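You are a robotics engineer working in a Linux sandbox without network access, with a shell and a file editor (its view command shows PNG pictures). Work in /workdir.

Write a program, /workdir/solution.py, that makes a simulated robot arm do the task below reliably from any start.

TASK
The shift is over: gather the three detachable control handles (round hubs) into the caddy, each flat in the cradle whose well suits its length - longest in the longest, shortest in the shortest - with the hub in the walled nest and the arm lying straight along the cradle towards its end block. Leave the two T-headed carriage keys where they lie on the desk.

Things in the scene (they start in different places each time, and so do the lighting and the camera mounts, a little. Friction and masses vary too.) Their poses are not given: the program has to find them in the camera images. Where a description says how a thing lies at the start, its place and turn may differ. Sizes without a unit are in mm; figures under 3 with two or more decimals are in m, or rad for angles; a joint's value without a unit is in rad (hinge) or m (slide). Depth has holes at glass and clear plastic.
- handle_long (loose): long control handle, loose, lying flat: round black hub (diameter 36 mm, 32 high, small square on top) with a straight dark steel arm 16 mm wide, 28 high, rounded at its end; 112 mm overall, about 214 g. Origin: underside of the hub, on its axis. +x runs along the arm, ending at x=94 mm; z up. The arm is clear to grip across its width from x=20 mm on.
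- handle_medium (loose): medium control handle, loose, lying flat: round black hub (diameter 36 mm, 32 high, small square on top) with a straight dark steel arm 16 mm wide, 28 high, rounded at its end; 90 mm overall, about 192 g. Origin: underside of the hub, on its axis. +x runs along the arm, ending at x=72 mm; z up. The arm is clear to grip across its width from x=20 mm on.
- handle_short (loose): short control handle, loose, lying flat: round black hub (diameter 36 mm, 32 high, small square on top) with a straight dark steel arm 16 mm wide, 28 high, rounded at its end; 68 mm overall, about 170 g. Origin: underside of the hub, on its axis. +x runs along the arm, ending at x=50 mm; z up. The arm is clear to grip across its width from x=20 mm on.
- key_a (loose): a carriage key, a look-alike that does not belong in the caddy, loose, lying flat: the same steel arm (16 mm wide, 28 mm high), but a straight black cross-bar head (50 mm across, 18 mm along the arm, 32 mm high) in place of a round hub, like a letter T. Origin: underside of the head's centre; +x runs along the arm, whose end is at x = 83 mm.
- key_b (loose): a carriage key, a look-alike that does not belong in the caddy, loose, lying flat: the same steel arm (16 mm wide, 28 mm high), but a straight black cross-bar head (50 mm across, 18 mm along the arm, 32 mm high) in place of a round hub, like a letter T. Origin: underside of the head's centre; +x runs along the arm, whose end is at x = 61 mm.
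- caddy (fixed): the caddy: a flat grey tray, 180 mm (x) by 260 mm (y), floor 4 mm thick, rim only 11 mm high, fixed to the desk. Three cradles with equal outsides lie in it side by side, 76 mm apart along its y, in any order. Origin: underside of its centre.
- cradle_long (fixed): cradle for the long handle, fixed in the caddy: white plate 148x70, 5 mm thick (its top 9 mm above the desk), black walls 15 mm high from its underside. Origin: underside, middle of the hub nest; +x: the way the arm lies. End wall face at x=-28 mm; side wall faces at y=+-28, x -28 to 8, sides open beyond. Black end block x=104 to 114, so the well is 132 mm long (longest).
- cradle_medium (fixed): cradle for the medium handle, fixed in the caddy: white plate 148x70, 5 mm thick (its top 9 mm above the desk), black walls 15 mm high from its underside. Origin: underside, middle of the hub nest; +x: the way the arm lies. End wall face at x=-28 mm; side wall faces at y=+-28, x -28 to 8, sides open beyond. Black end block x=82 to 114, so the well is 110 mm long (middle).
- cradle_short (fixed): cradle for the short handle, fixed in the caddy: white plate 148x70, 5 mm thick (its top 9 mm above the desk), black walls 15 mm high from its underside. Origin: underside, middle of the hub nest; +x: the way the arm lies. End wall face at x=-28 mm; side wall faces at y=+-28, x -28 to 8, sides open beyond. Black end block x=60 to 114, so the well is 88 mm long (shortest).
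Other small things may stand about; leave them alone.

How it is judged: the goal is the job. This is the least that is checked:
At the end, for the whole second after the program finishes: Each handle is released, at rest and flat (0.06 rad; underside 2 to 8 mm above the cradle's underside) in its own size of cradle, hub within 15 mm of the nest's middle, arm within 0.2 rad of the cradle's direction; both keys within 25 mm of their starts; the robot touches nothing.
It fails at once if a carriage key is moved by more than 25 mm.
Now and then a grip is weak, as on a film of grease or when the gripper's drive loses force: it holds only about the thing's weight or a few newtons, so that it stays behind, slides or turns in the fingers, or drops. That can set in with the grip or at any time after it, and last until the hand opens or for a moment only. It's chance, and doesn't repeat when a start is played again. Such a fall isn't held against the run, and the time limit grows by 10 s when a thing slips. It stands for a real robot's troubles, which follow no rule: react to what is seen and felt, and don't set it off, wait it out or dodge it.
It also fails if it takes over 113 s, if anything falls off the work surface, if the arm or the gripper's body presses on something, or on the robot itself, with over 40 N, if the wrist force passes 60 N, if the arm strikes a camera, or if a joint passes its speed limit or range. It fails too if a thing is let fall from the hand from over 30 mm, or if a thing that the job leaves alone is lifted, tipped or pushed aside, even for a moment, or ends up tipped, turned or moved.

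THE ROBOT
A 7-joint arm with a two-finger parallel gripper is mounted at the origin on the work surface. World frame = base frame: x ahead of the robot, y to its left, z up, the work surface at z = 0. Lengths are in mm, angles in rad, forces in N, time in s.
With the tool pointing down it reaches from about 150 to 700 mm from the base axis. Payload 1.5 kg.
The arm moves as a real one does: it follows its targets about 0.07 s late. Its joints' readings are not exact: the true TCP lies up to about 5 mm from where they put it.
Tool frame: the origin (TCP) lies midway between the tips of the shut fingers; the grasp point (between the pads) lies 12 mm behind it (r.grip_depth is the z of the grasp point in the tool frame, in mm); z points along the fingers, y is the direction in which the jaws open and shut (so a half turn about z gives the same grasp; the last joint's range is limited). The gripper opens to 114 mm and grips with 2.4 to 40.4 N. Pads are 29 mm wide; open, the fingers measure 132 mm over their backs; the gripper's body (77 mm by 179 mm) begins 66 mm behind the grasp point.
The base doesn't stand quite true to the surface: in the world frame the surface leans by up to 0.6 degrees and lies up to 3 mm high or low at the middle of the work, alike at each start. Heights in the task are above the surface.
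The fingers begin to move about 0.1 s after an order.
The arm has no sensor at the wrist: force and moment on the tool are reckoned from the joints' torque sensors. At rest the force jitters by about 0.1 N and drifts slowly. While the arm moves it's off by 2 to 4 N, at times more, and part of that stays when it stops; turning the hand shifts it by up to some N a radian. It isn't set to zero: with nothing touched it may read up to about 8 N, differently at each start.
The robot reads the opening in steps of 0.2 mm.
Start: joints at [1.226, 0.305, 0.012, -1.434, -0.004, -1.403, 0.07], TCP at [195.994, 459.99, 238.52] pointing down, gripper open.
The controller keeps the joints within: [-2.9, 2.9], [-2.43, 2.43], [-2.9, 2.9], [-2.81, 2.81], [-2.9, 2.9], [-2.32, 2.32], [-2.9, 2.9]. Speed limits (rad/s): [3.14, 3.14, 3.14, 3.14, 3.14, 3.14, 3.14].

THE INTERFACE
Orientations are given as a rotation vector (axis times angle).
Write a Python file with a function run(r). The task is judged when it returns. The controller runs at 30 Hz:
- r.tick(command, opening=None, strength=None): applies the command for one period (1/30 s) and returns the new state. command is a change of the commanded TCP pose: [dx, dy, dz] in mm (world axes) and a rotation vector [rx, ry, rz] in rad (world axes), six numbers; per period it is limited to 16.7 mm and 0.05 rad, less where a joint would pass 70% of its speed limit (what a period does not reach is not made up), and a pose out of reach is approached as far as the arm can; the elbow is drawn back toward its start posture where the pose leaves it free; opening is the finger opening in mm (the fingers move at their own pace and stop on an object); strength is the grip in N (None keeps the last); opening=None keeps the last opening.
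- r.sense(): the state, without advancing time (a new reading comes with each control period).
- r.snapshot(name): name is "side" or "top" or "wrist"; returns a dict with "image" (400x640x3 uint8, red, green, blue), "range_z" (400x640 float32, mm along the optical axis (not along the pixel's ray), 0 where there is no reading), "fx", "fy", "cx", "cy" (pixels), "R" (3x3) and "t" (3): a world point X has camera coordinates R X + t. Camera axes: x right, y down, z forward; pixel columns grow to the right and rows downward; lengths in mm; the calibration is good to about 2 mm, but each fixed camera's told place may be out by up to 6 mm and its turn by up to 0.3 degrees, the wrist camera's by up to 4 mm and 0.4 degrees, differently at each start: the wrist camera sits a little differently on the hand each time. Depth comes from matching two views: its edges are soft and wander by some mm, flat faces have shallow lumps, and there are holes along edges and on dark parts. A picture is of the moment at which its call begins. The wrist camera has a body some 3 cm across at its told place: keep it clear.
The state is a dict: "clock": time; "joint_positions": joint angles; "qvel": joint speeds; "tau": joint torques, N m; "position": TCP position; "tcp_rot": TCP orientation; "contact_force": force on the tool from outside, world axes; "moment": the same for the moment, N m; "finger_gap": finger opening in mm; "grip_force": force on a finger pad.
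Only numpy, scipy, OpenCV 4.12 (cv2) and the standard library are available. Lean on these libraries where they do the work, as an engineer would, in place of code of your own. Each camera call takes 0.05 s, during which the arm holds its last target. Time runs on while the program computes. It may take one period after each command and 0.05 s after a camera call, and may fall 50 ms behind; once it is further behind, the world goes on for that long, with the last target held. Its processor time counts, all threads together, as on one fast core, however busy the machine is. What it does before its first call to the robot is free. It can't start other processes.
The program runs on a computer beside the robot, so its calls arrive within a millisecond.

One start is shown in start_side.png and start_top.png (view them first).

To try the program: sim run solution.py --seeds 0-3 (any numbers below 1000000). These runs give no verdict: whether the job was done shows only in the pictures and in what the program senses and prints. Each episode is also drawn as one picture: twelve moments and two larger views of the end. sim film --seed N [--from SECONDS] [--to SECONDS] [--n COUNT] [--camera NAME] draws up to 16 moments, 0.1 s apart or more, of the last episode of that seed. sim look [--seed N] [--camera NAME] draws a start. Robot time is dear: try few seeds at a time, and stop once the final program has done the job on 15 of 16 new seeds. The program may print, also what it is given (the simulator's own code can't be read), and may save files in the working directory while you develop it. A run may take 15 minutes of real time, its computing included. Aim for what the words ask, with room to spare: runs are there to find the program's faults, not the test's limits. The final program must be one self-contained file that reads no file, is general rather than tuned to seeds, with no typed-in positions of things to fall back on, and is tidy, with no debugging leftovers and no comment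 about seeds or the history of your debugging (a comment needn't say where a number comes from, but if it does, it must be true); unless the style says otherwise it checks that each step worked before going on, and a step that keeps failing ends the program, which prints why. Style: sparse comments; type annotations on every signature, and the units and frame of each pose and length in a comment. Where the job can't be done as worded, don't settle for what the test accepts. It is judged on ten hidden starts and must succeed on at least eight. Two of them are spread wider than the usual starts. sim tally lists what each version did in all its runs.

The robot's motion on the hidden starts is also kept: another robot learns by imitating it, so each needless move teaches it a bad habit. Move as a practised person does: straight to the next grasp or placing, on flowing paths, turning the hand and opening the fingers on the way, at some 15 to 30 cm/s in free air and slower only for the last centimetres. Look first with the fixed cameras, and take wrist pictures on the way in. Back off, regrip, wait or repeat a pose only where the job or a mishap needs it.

View /workdir/start_side.png

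View /workdir/start_top.png

```bash
cd /workdir; ls -la; sim --help; nproc; python3 -V
```

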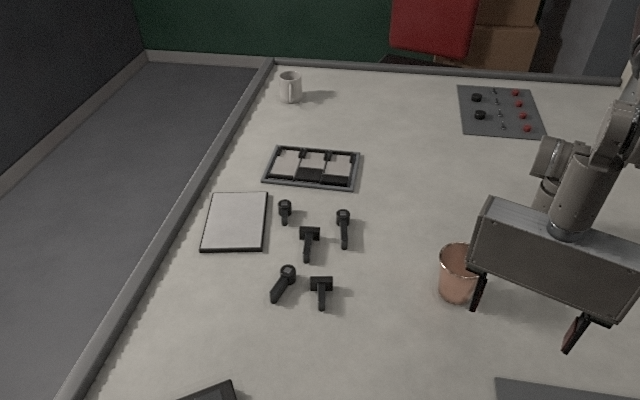

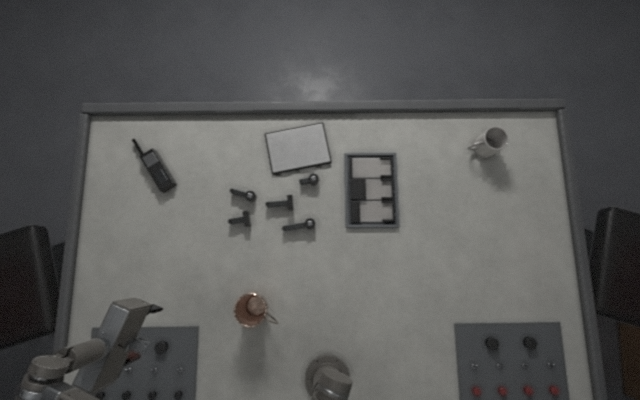

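```text
total 620
drwxr-xr-x  3 agent agent   4096 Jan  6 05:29 .
drwxr-xr-x 23 root  root    4096 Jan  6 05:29 ..
drwxr-xr-x  2 agent agent   4096 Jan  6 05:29 pics
-rw-r--r--  1 agent agent 322987 Jan  1  1970 start_side.png
-rw-r--r--  1 agent agent 295661 Jan  1  1970 start_top.png
usage: sim [-h] {run,look,film,tally} ...

positional arguments:
  {run,look,film,tally}

options:
  -h, --help            show this help message and exit
4
Python 3.13.15
```

```bash
cd /workdir; sim run --help; sim look --help; sim film --help; mkdir -p data
cat > cap.py <<'E'
import numpy as np, pickle, os, time
def run(r):
    d={n:r.snapshot(n) for n in ("top","side","wrist")}
    d['s']=r.sense()
    print(d['s'], r.grip_depth, [a for a in dir(r) if not a.startswith('_')])
    for n in ("top","side","wrist"):
        c=d[n]; R=np.array(c['R']); print(n,c['fx'],c['fy'],c['cx'],c['cy'],R.round(3),-R.T@np.array(c['t']))
    k=len(os.listdir('/workdir/data'))
    pickle.dump(d,open(f'/workdir/data/s{k}.pkl','wb'))
E
sim run cap.py --seeds 0-0; ls data pics
```

```text
usage: sim run [-h] [--seeds SEEDS] [--film] program

positional arguments:
  program

options:
  -h, --help     show this help message and exit
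  --seeds SEEDS
  --film
usage: sim look [-h] [--seed SEED] [--camera CAMERA]

options:
  -h, --help       show this help message and exit
  --seed SEED
  --camera CAMERA
usage: sim film [-h] [--seed SEED] [--from START] [--to STOP] [--n N]
                [--camera CAMERA]

options:
  -h, --help       show this help message and exit
  --seed SEED
  --from START
  --to STOP
  --n N
  --camera CAMERA
seed 0: ran (1.45 s)
  peaks (forces smoothed over 0.04 s; joint_speed as a share of its limit): {'wrist_N': 0.06, 'joint_speed': 0.0}
  printed:
    {'clock': 0.15, 'joint_positions': array([ 1.22773457e+00,  3.04871086e-01,  1.46348013e-02, -1.43872805e+00,
            1.22133261e-03, -1.40192720e+00,  6.86424637e-02]), 'qvel': array([-0.00150296,  0.00037397,  0.00060813, -0.00058052,  0.00041121,
            0.0012874 , -0.00131031]), 'tau': array([  0.86736192, -22.07302018,   0.02267882,   8.76354753,
             0.0679593 ,  -1.13714887,  -0.23663631]), 'position': array([191.97748144, 460.00662931, 236.49854906]), 'tcp_rot': array([-2.61497735, -1.73737139,  0.0102114 ]), 'contact_force': array([ 2.47821621,  2.31308999, -3.97039414]), 'moment': array([ 0.27518048, -0.5827231 , -0.16486405]), 'grip_force': 0.0, 'finger_gap': 114.263} -11.5 ['Unreachable', 'grip_depth', 'sense', 'snapshot', 'tick']
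    top 344.81024050251693 344.81024050251693 319.8946349681624 204.46741220496145 [[ 0.011 -1.     0.004]
     [-0.986 -0.011 -0.168]
     [ 0.168 -0.002 -0.986]] [ 352.12654607   -2.57289092 1179.66359549]
    side 447.2210396533498 447.2210396533498 315.83345095563226 199.7185686937195 [[-0.983 -0.183 -0.001]
     [-0.12   0.65  -0.751]
     [ 0.138 -0.738 -0.661]] [388.9289793  850.09149896 804.85489887]
    wrist 417.1597688615293 417.1597688615293 316.0904444085298 196.32795163903094 [[ 0.922 -0.387 -0.006]
     [-0.371 -0.889  0.269]
     [-0.11  -0.246 -0.963]] [236.71689534 523.27850038 402.42951869]
1 run
data:
s0.pkl

pics:
```

```bash
cd /workdir; sed -i '/print(/d;/for n in ("top","side","wrist"):$/d' cap.py; cat cap.py; sim run cap.py --seeds 1-11 | grep -c ran; ls data pics
cat > v.py <<'E'
import pickle,cv2,numpy as np
for n in ('top','side'):
    ims=[pickle.load(open(f'data/s{k}.pkl','rb'))[n]['image'][...,::-1] for k in range(12)]
    cv2.imwrite(f'pics/all_{n}.png',np.vstack([np.hstack(ims[i*3:i*3+3]) for i in range(4)]))
E
python3 v.py
```

```text
import numpy as np, pickle, os, time
def run(r):
    d={n:r.snapshot(n) for n in ("top","side","wrist")}
    d['s']=r.sense()
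    k=len(os.listdir('/workdir/data'))
    pickle.dump(d,open(f'/workdir/data/s{k}.pkl','wb'))
11
data:
s0.pkl
s1.pkl
s10.pkl
s11.pkl
s2.pkl
s3.pkl
s4.pkl
s5.pkl
s6.pkl
s7.pkl
s8.pkl
s9.pkl

pics:
```

View /workdir/pics/all_top.png

View /workdir/pics/all_side.png

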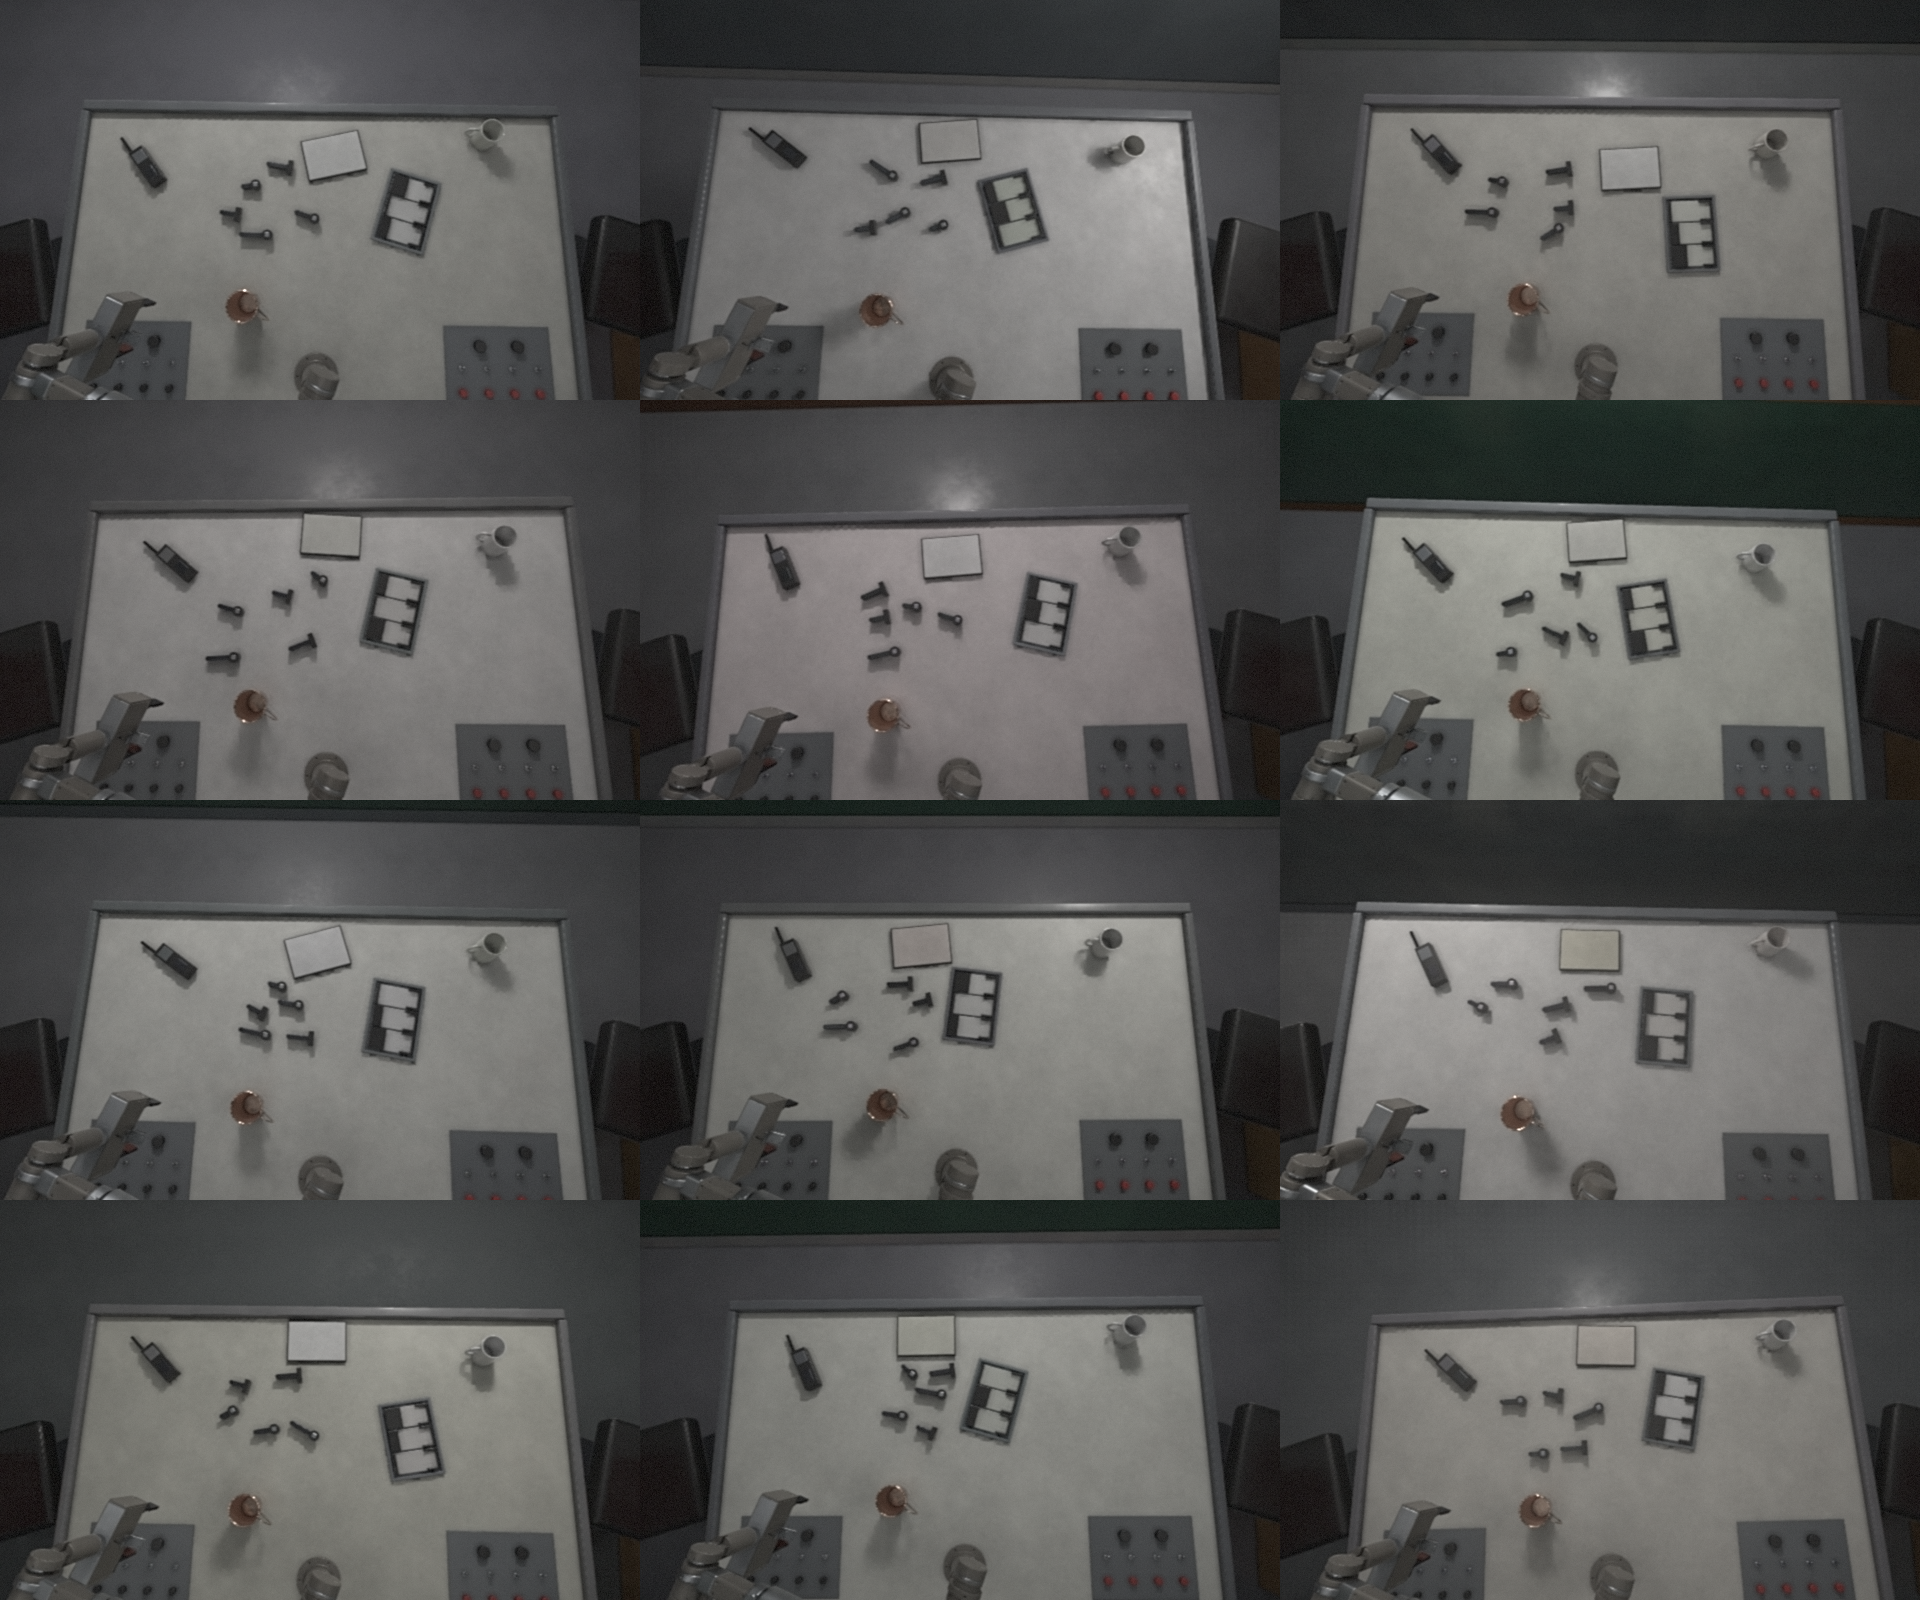

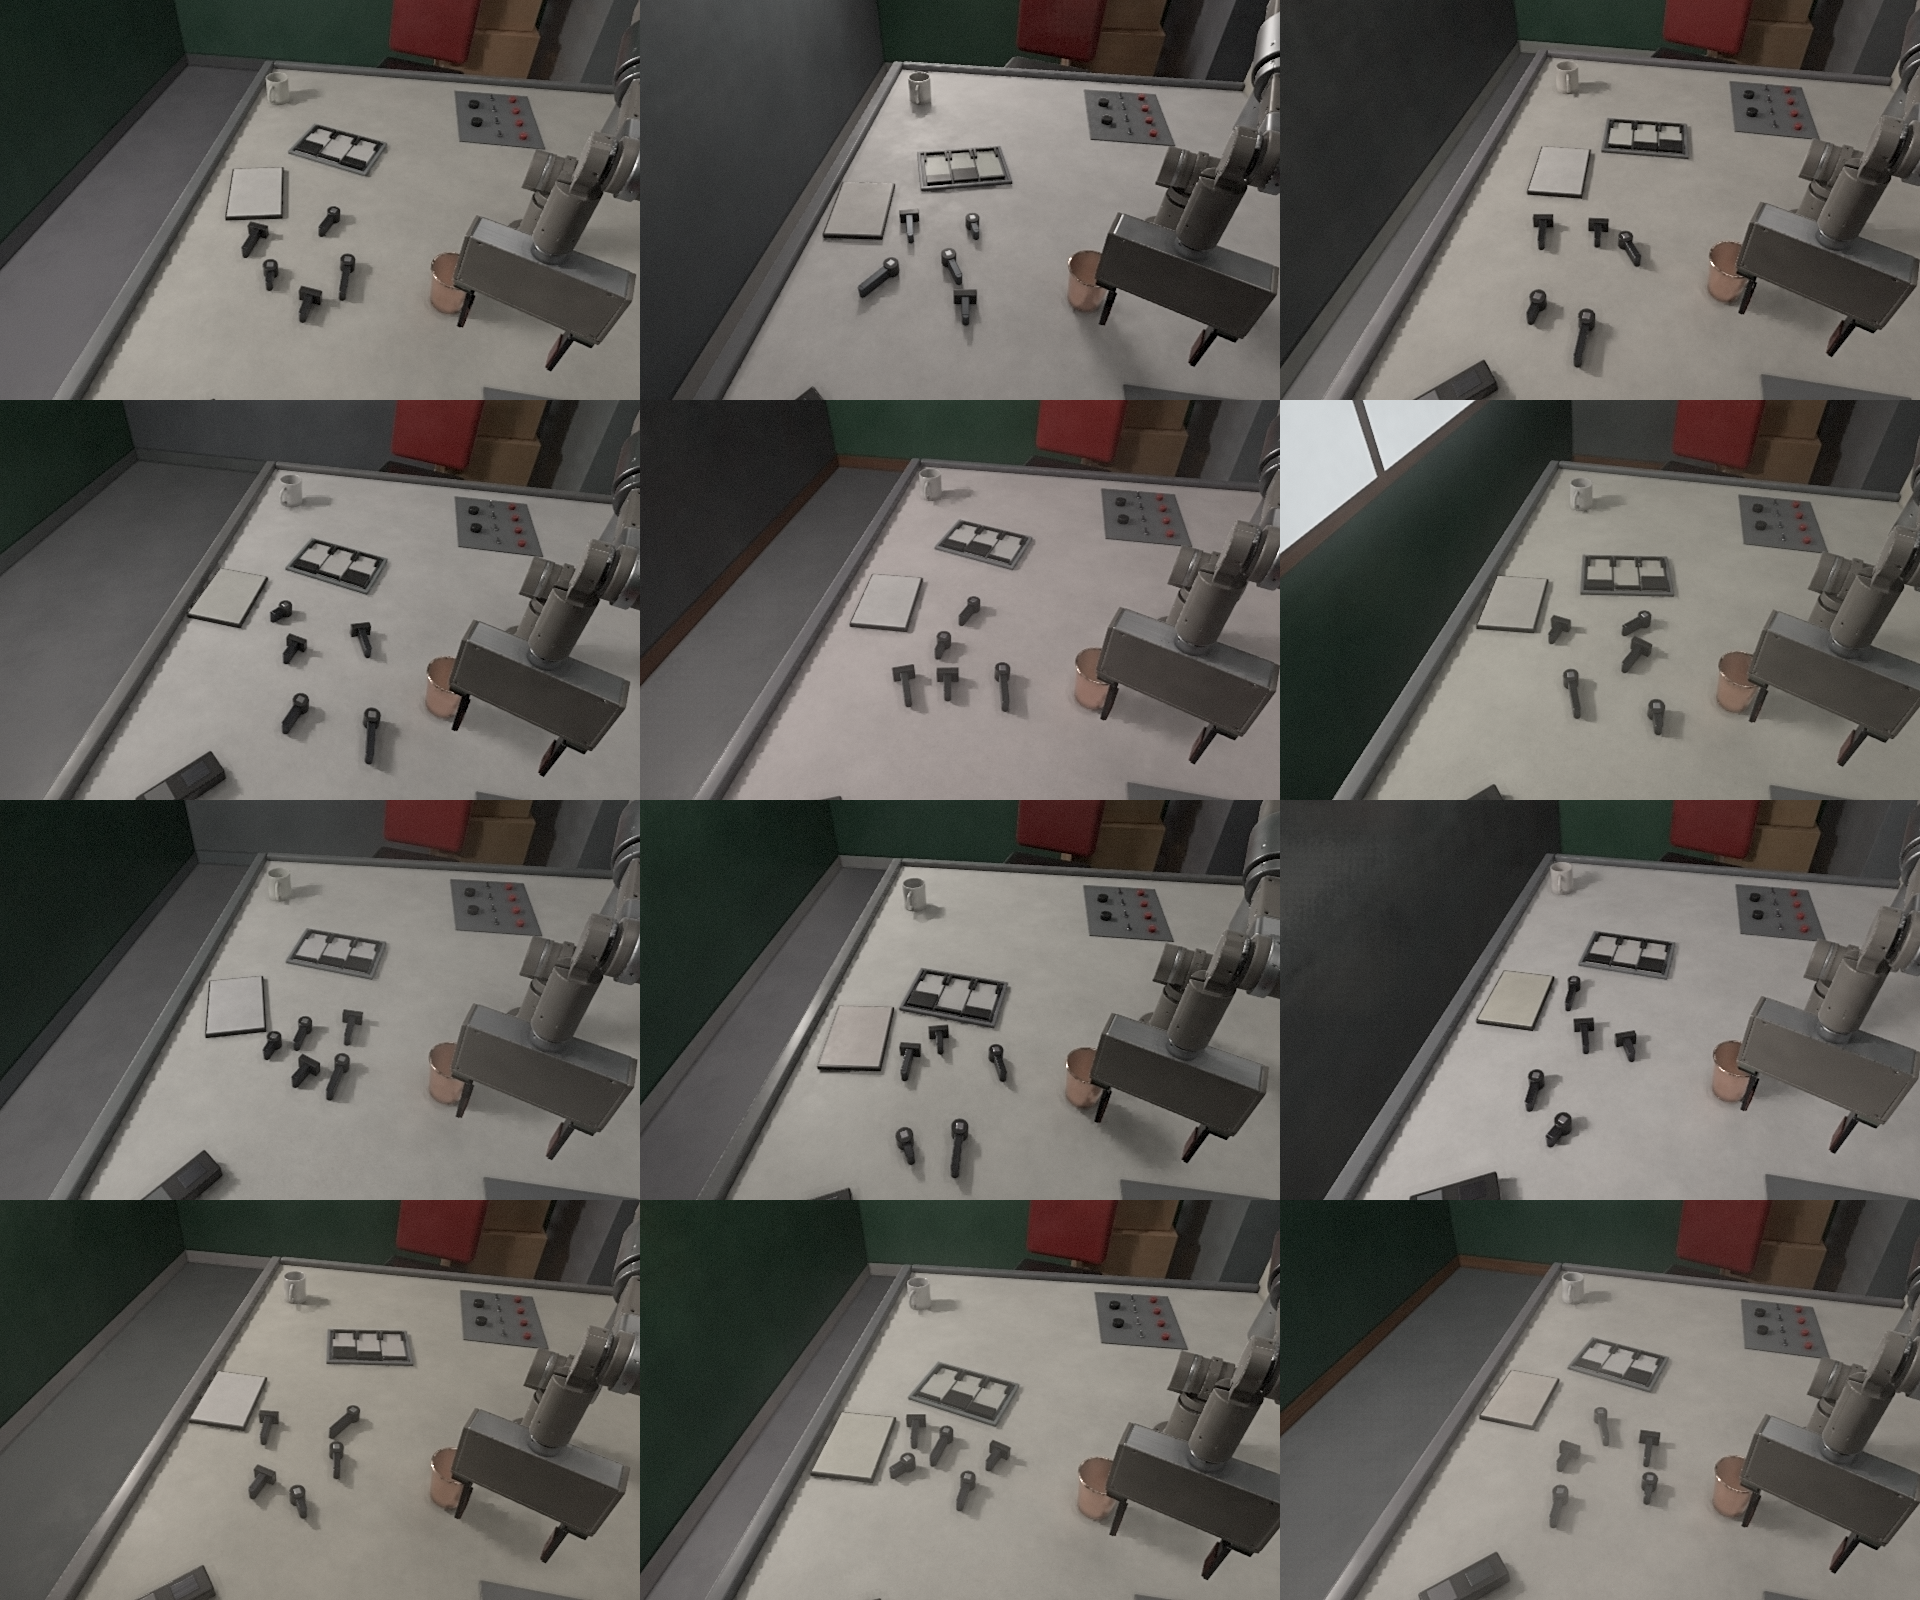

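```bash
cd /workdir; cat > v.py <<'E'
import pickle,cv2,numpy as np
def cloud(c):
    v,u=np.mgrid[:400,:640]; z=c['range_z']
    P=np.stack([(u-c['cx'])/c['fx']*z,(v-c['cy'])/c['fy']*z,z],-1)
    return (P-c['t'])@np.array(c['R'])
def rect(c,img,z):
    R=np.array(c['R']);K=np.array([[c['fx'],0,c['cx']],[0,c['fy'],c['cy']],[0,0,1]])
    A=np.array([[0,-1,800],[-1,0,400],[0,0,z]])
    M=R@A; M[:,2]+=c['t']
    return cv2.warpPerspective(img,K@M,(850,450),flags=cv2.INTER_CUBIC|cv2.WARP_INVERSE_MAP)
if __name__=='__main__':
  rows=[]
  for k in (1,10):
    d=pickle.load(open(f'data/s{k}.pkl','rb'))
    for n in ('top','side'):
        c=d[n]; h=cloud(c)[...,2]
        hm=cv2.applyColorMap(np.clip((h+10)*5,0,255).astype(np.uint8),cv2.COLORMAP_TURBO); hm[c['range_z']==0]=0
        rows.append(np.hstack([rect(c,c['image'][...,::-1].copy(),28),rect(c,hm,28)]))
  cv2.imwrite('pics/a.png',np.vstack(rows))
  cv2.imwrite('pics/b.png',d['wrist']['image'][...,::-1])
  from scipy.spatial.transform import Rotation as Ro
  for k in range(4):
    d=pickle.load(open(f'data/s{k}.pkl','rb'));c=d['wrist'];s=d['s'];T=Ro.from_rotvec(s['tcp_rot']).as_matrix();R=np.array(c['R'])
    print(T.round(3),T.T@(-R.T@c['t']-s['position']),(R@T).round(3),c['fx'])
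E
python3 v.py
```

View /workdir/pics/a.png

View /workdir/pics/b.png

```text
[[ 0.388  0.922 -0.007]
 [ 0.922 -0.388 -0.002]
 [-0.004 -0.005 -1.   ]] [  74.95452469   15.84114913 -166.33973888] [[ 0.001  1.     0.001]
 [-0.964  0.001 -0.265]
 [-0.265 -0.001  0.964]] 417.1597688615293
[[ 0.387  0.922 -0.007]
 [ 0.922 -0.388 -0.002]
 [-0.004 -0.005 -1.   ]] [  74.9607341    15.83446077 -166.3406587 ] [[ 0.001  1.     0.001]
 [-0.964  0.001 -0.265]
 [-0.265 -0.001  0.964]] 417.1597688615293
[[ 0.387  0.922 -0.007]
 [ 0.922 -0.387 -0.002]
 [-0.004 -0.005 -1.   ]] [  74.96137554   15.85604054 -166.37857764] [[ 0.001  1.     0.001]
 [-0.964  0.001 -0.265]
 [-0.265 -0.001  0.964]] 417.1597688615293
[[ 0.387  0.922 -0.007]
 [ 0.922 -0.387 -0.002]
 [-0.004 -0.005 -1.   ]] [  74.95744433   15.86605958 -166.37753816] [[ 0.001  1.     0.001]
 [-0.964  0.001 -0.265]
 [-0.265 -0.001  0.964]] 417.1597688615293
```

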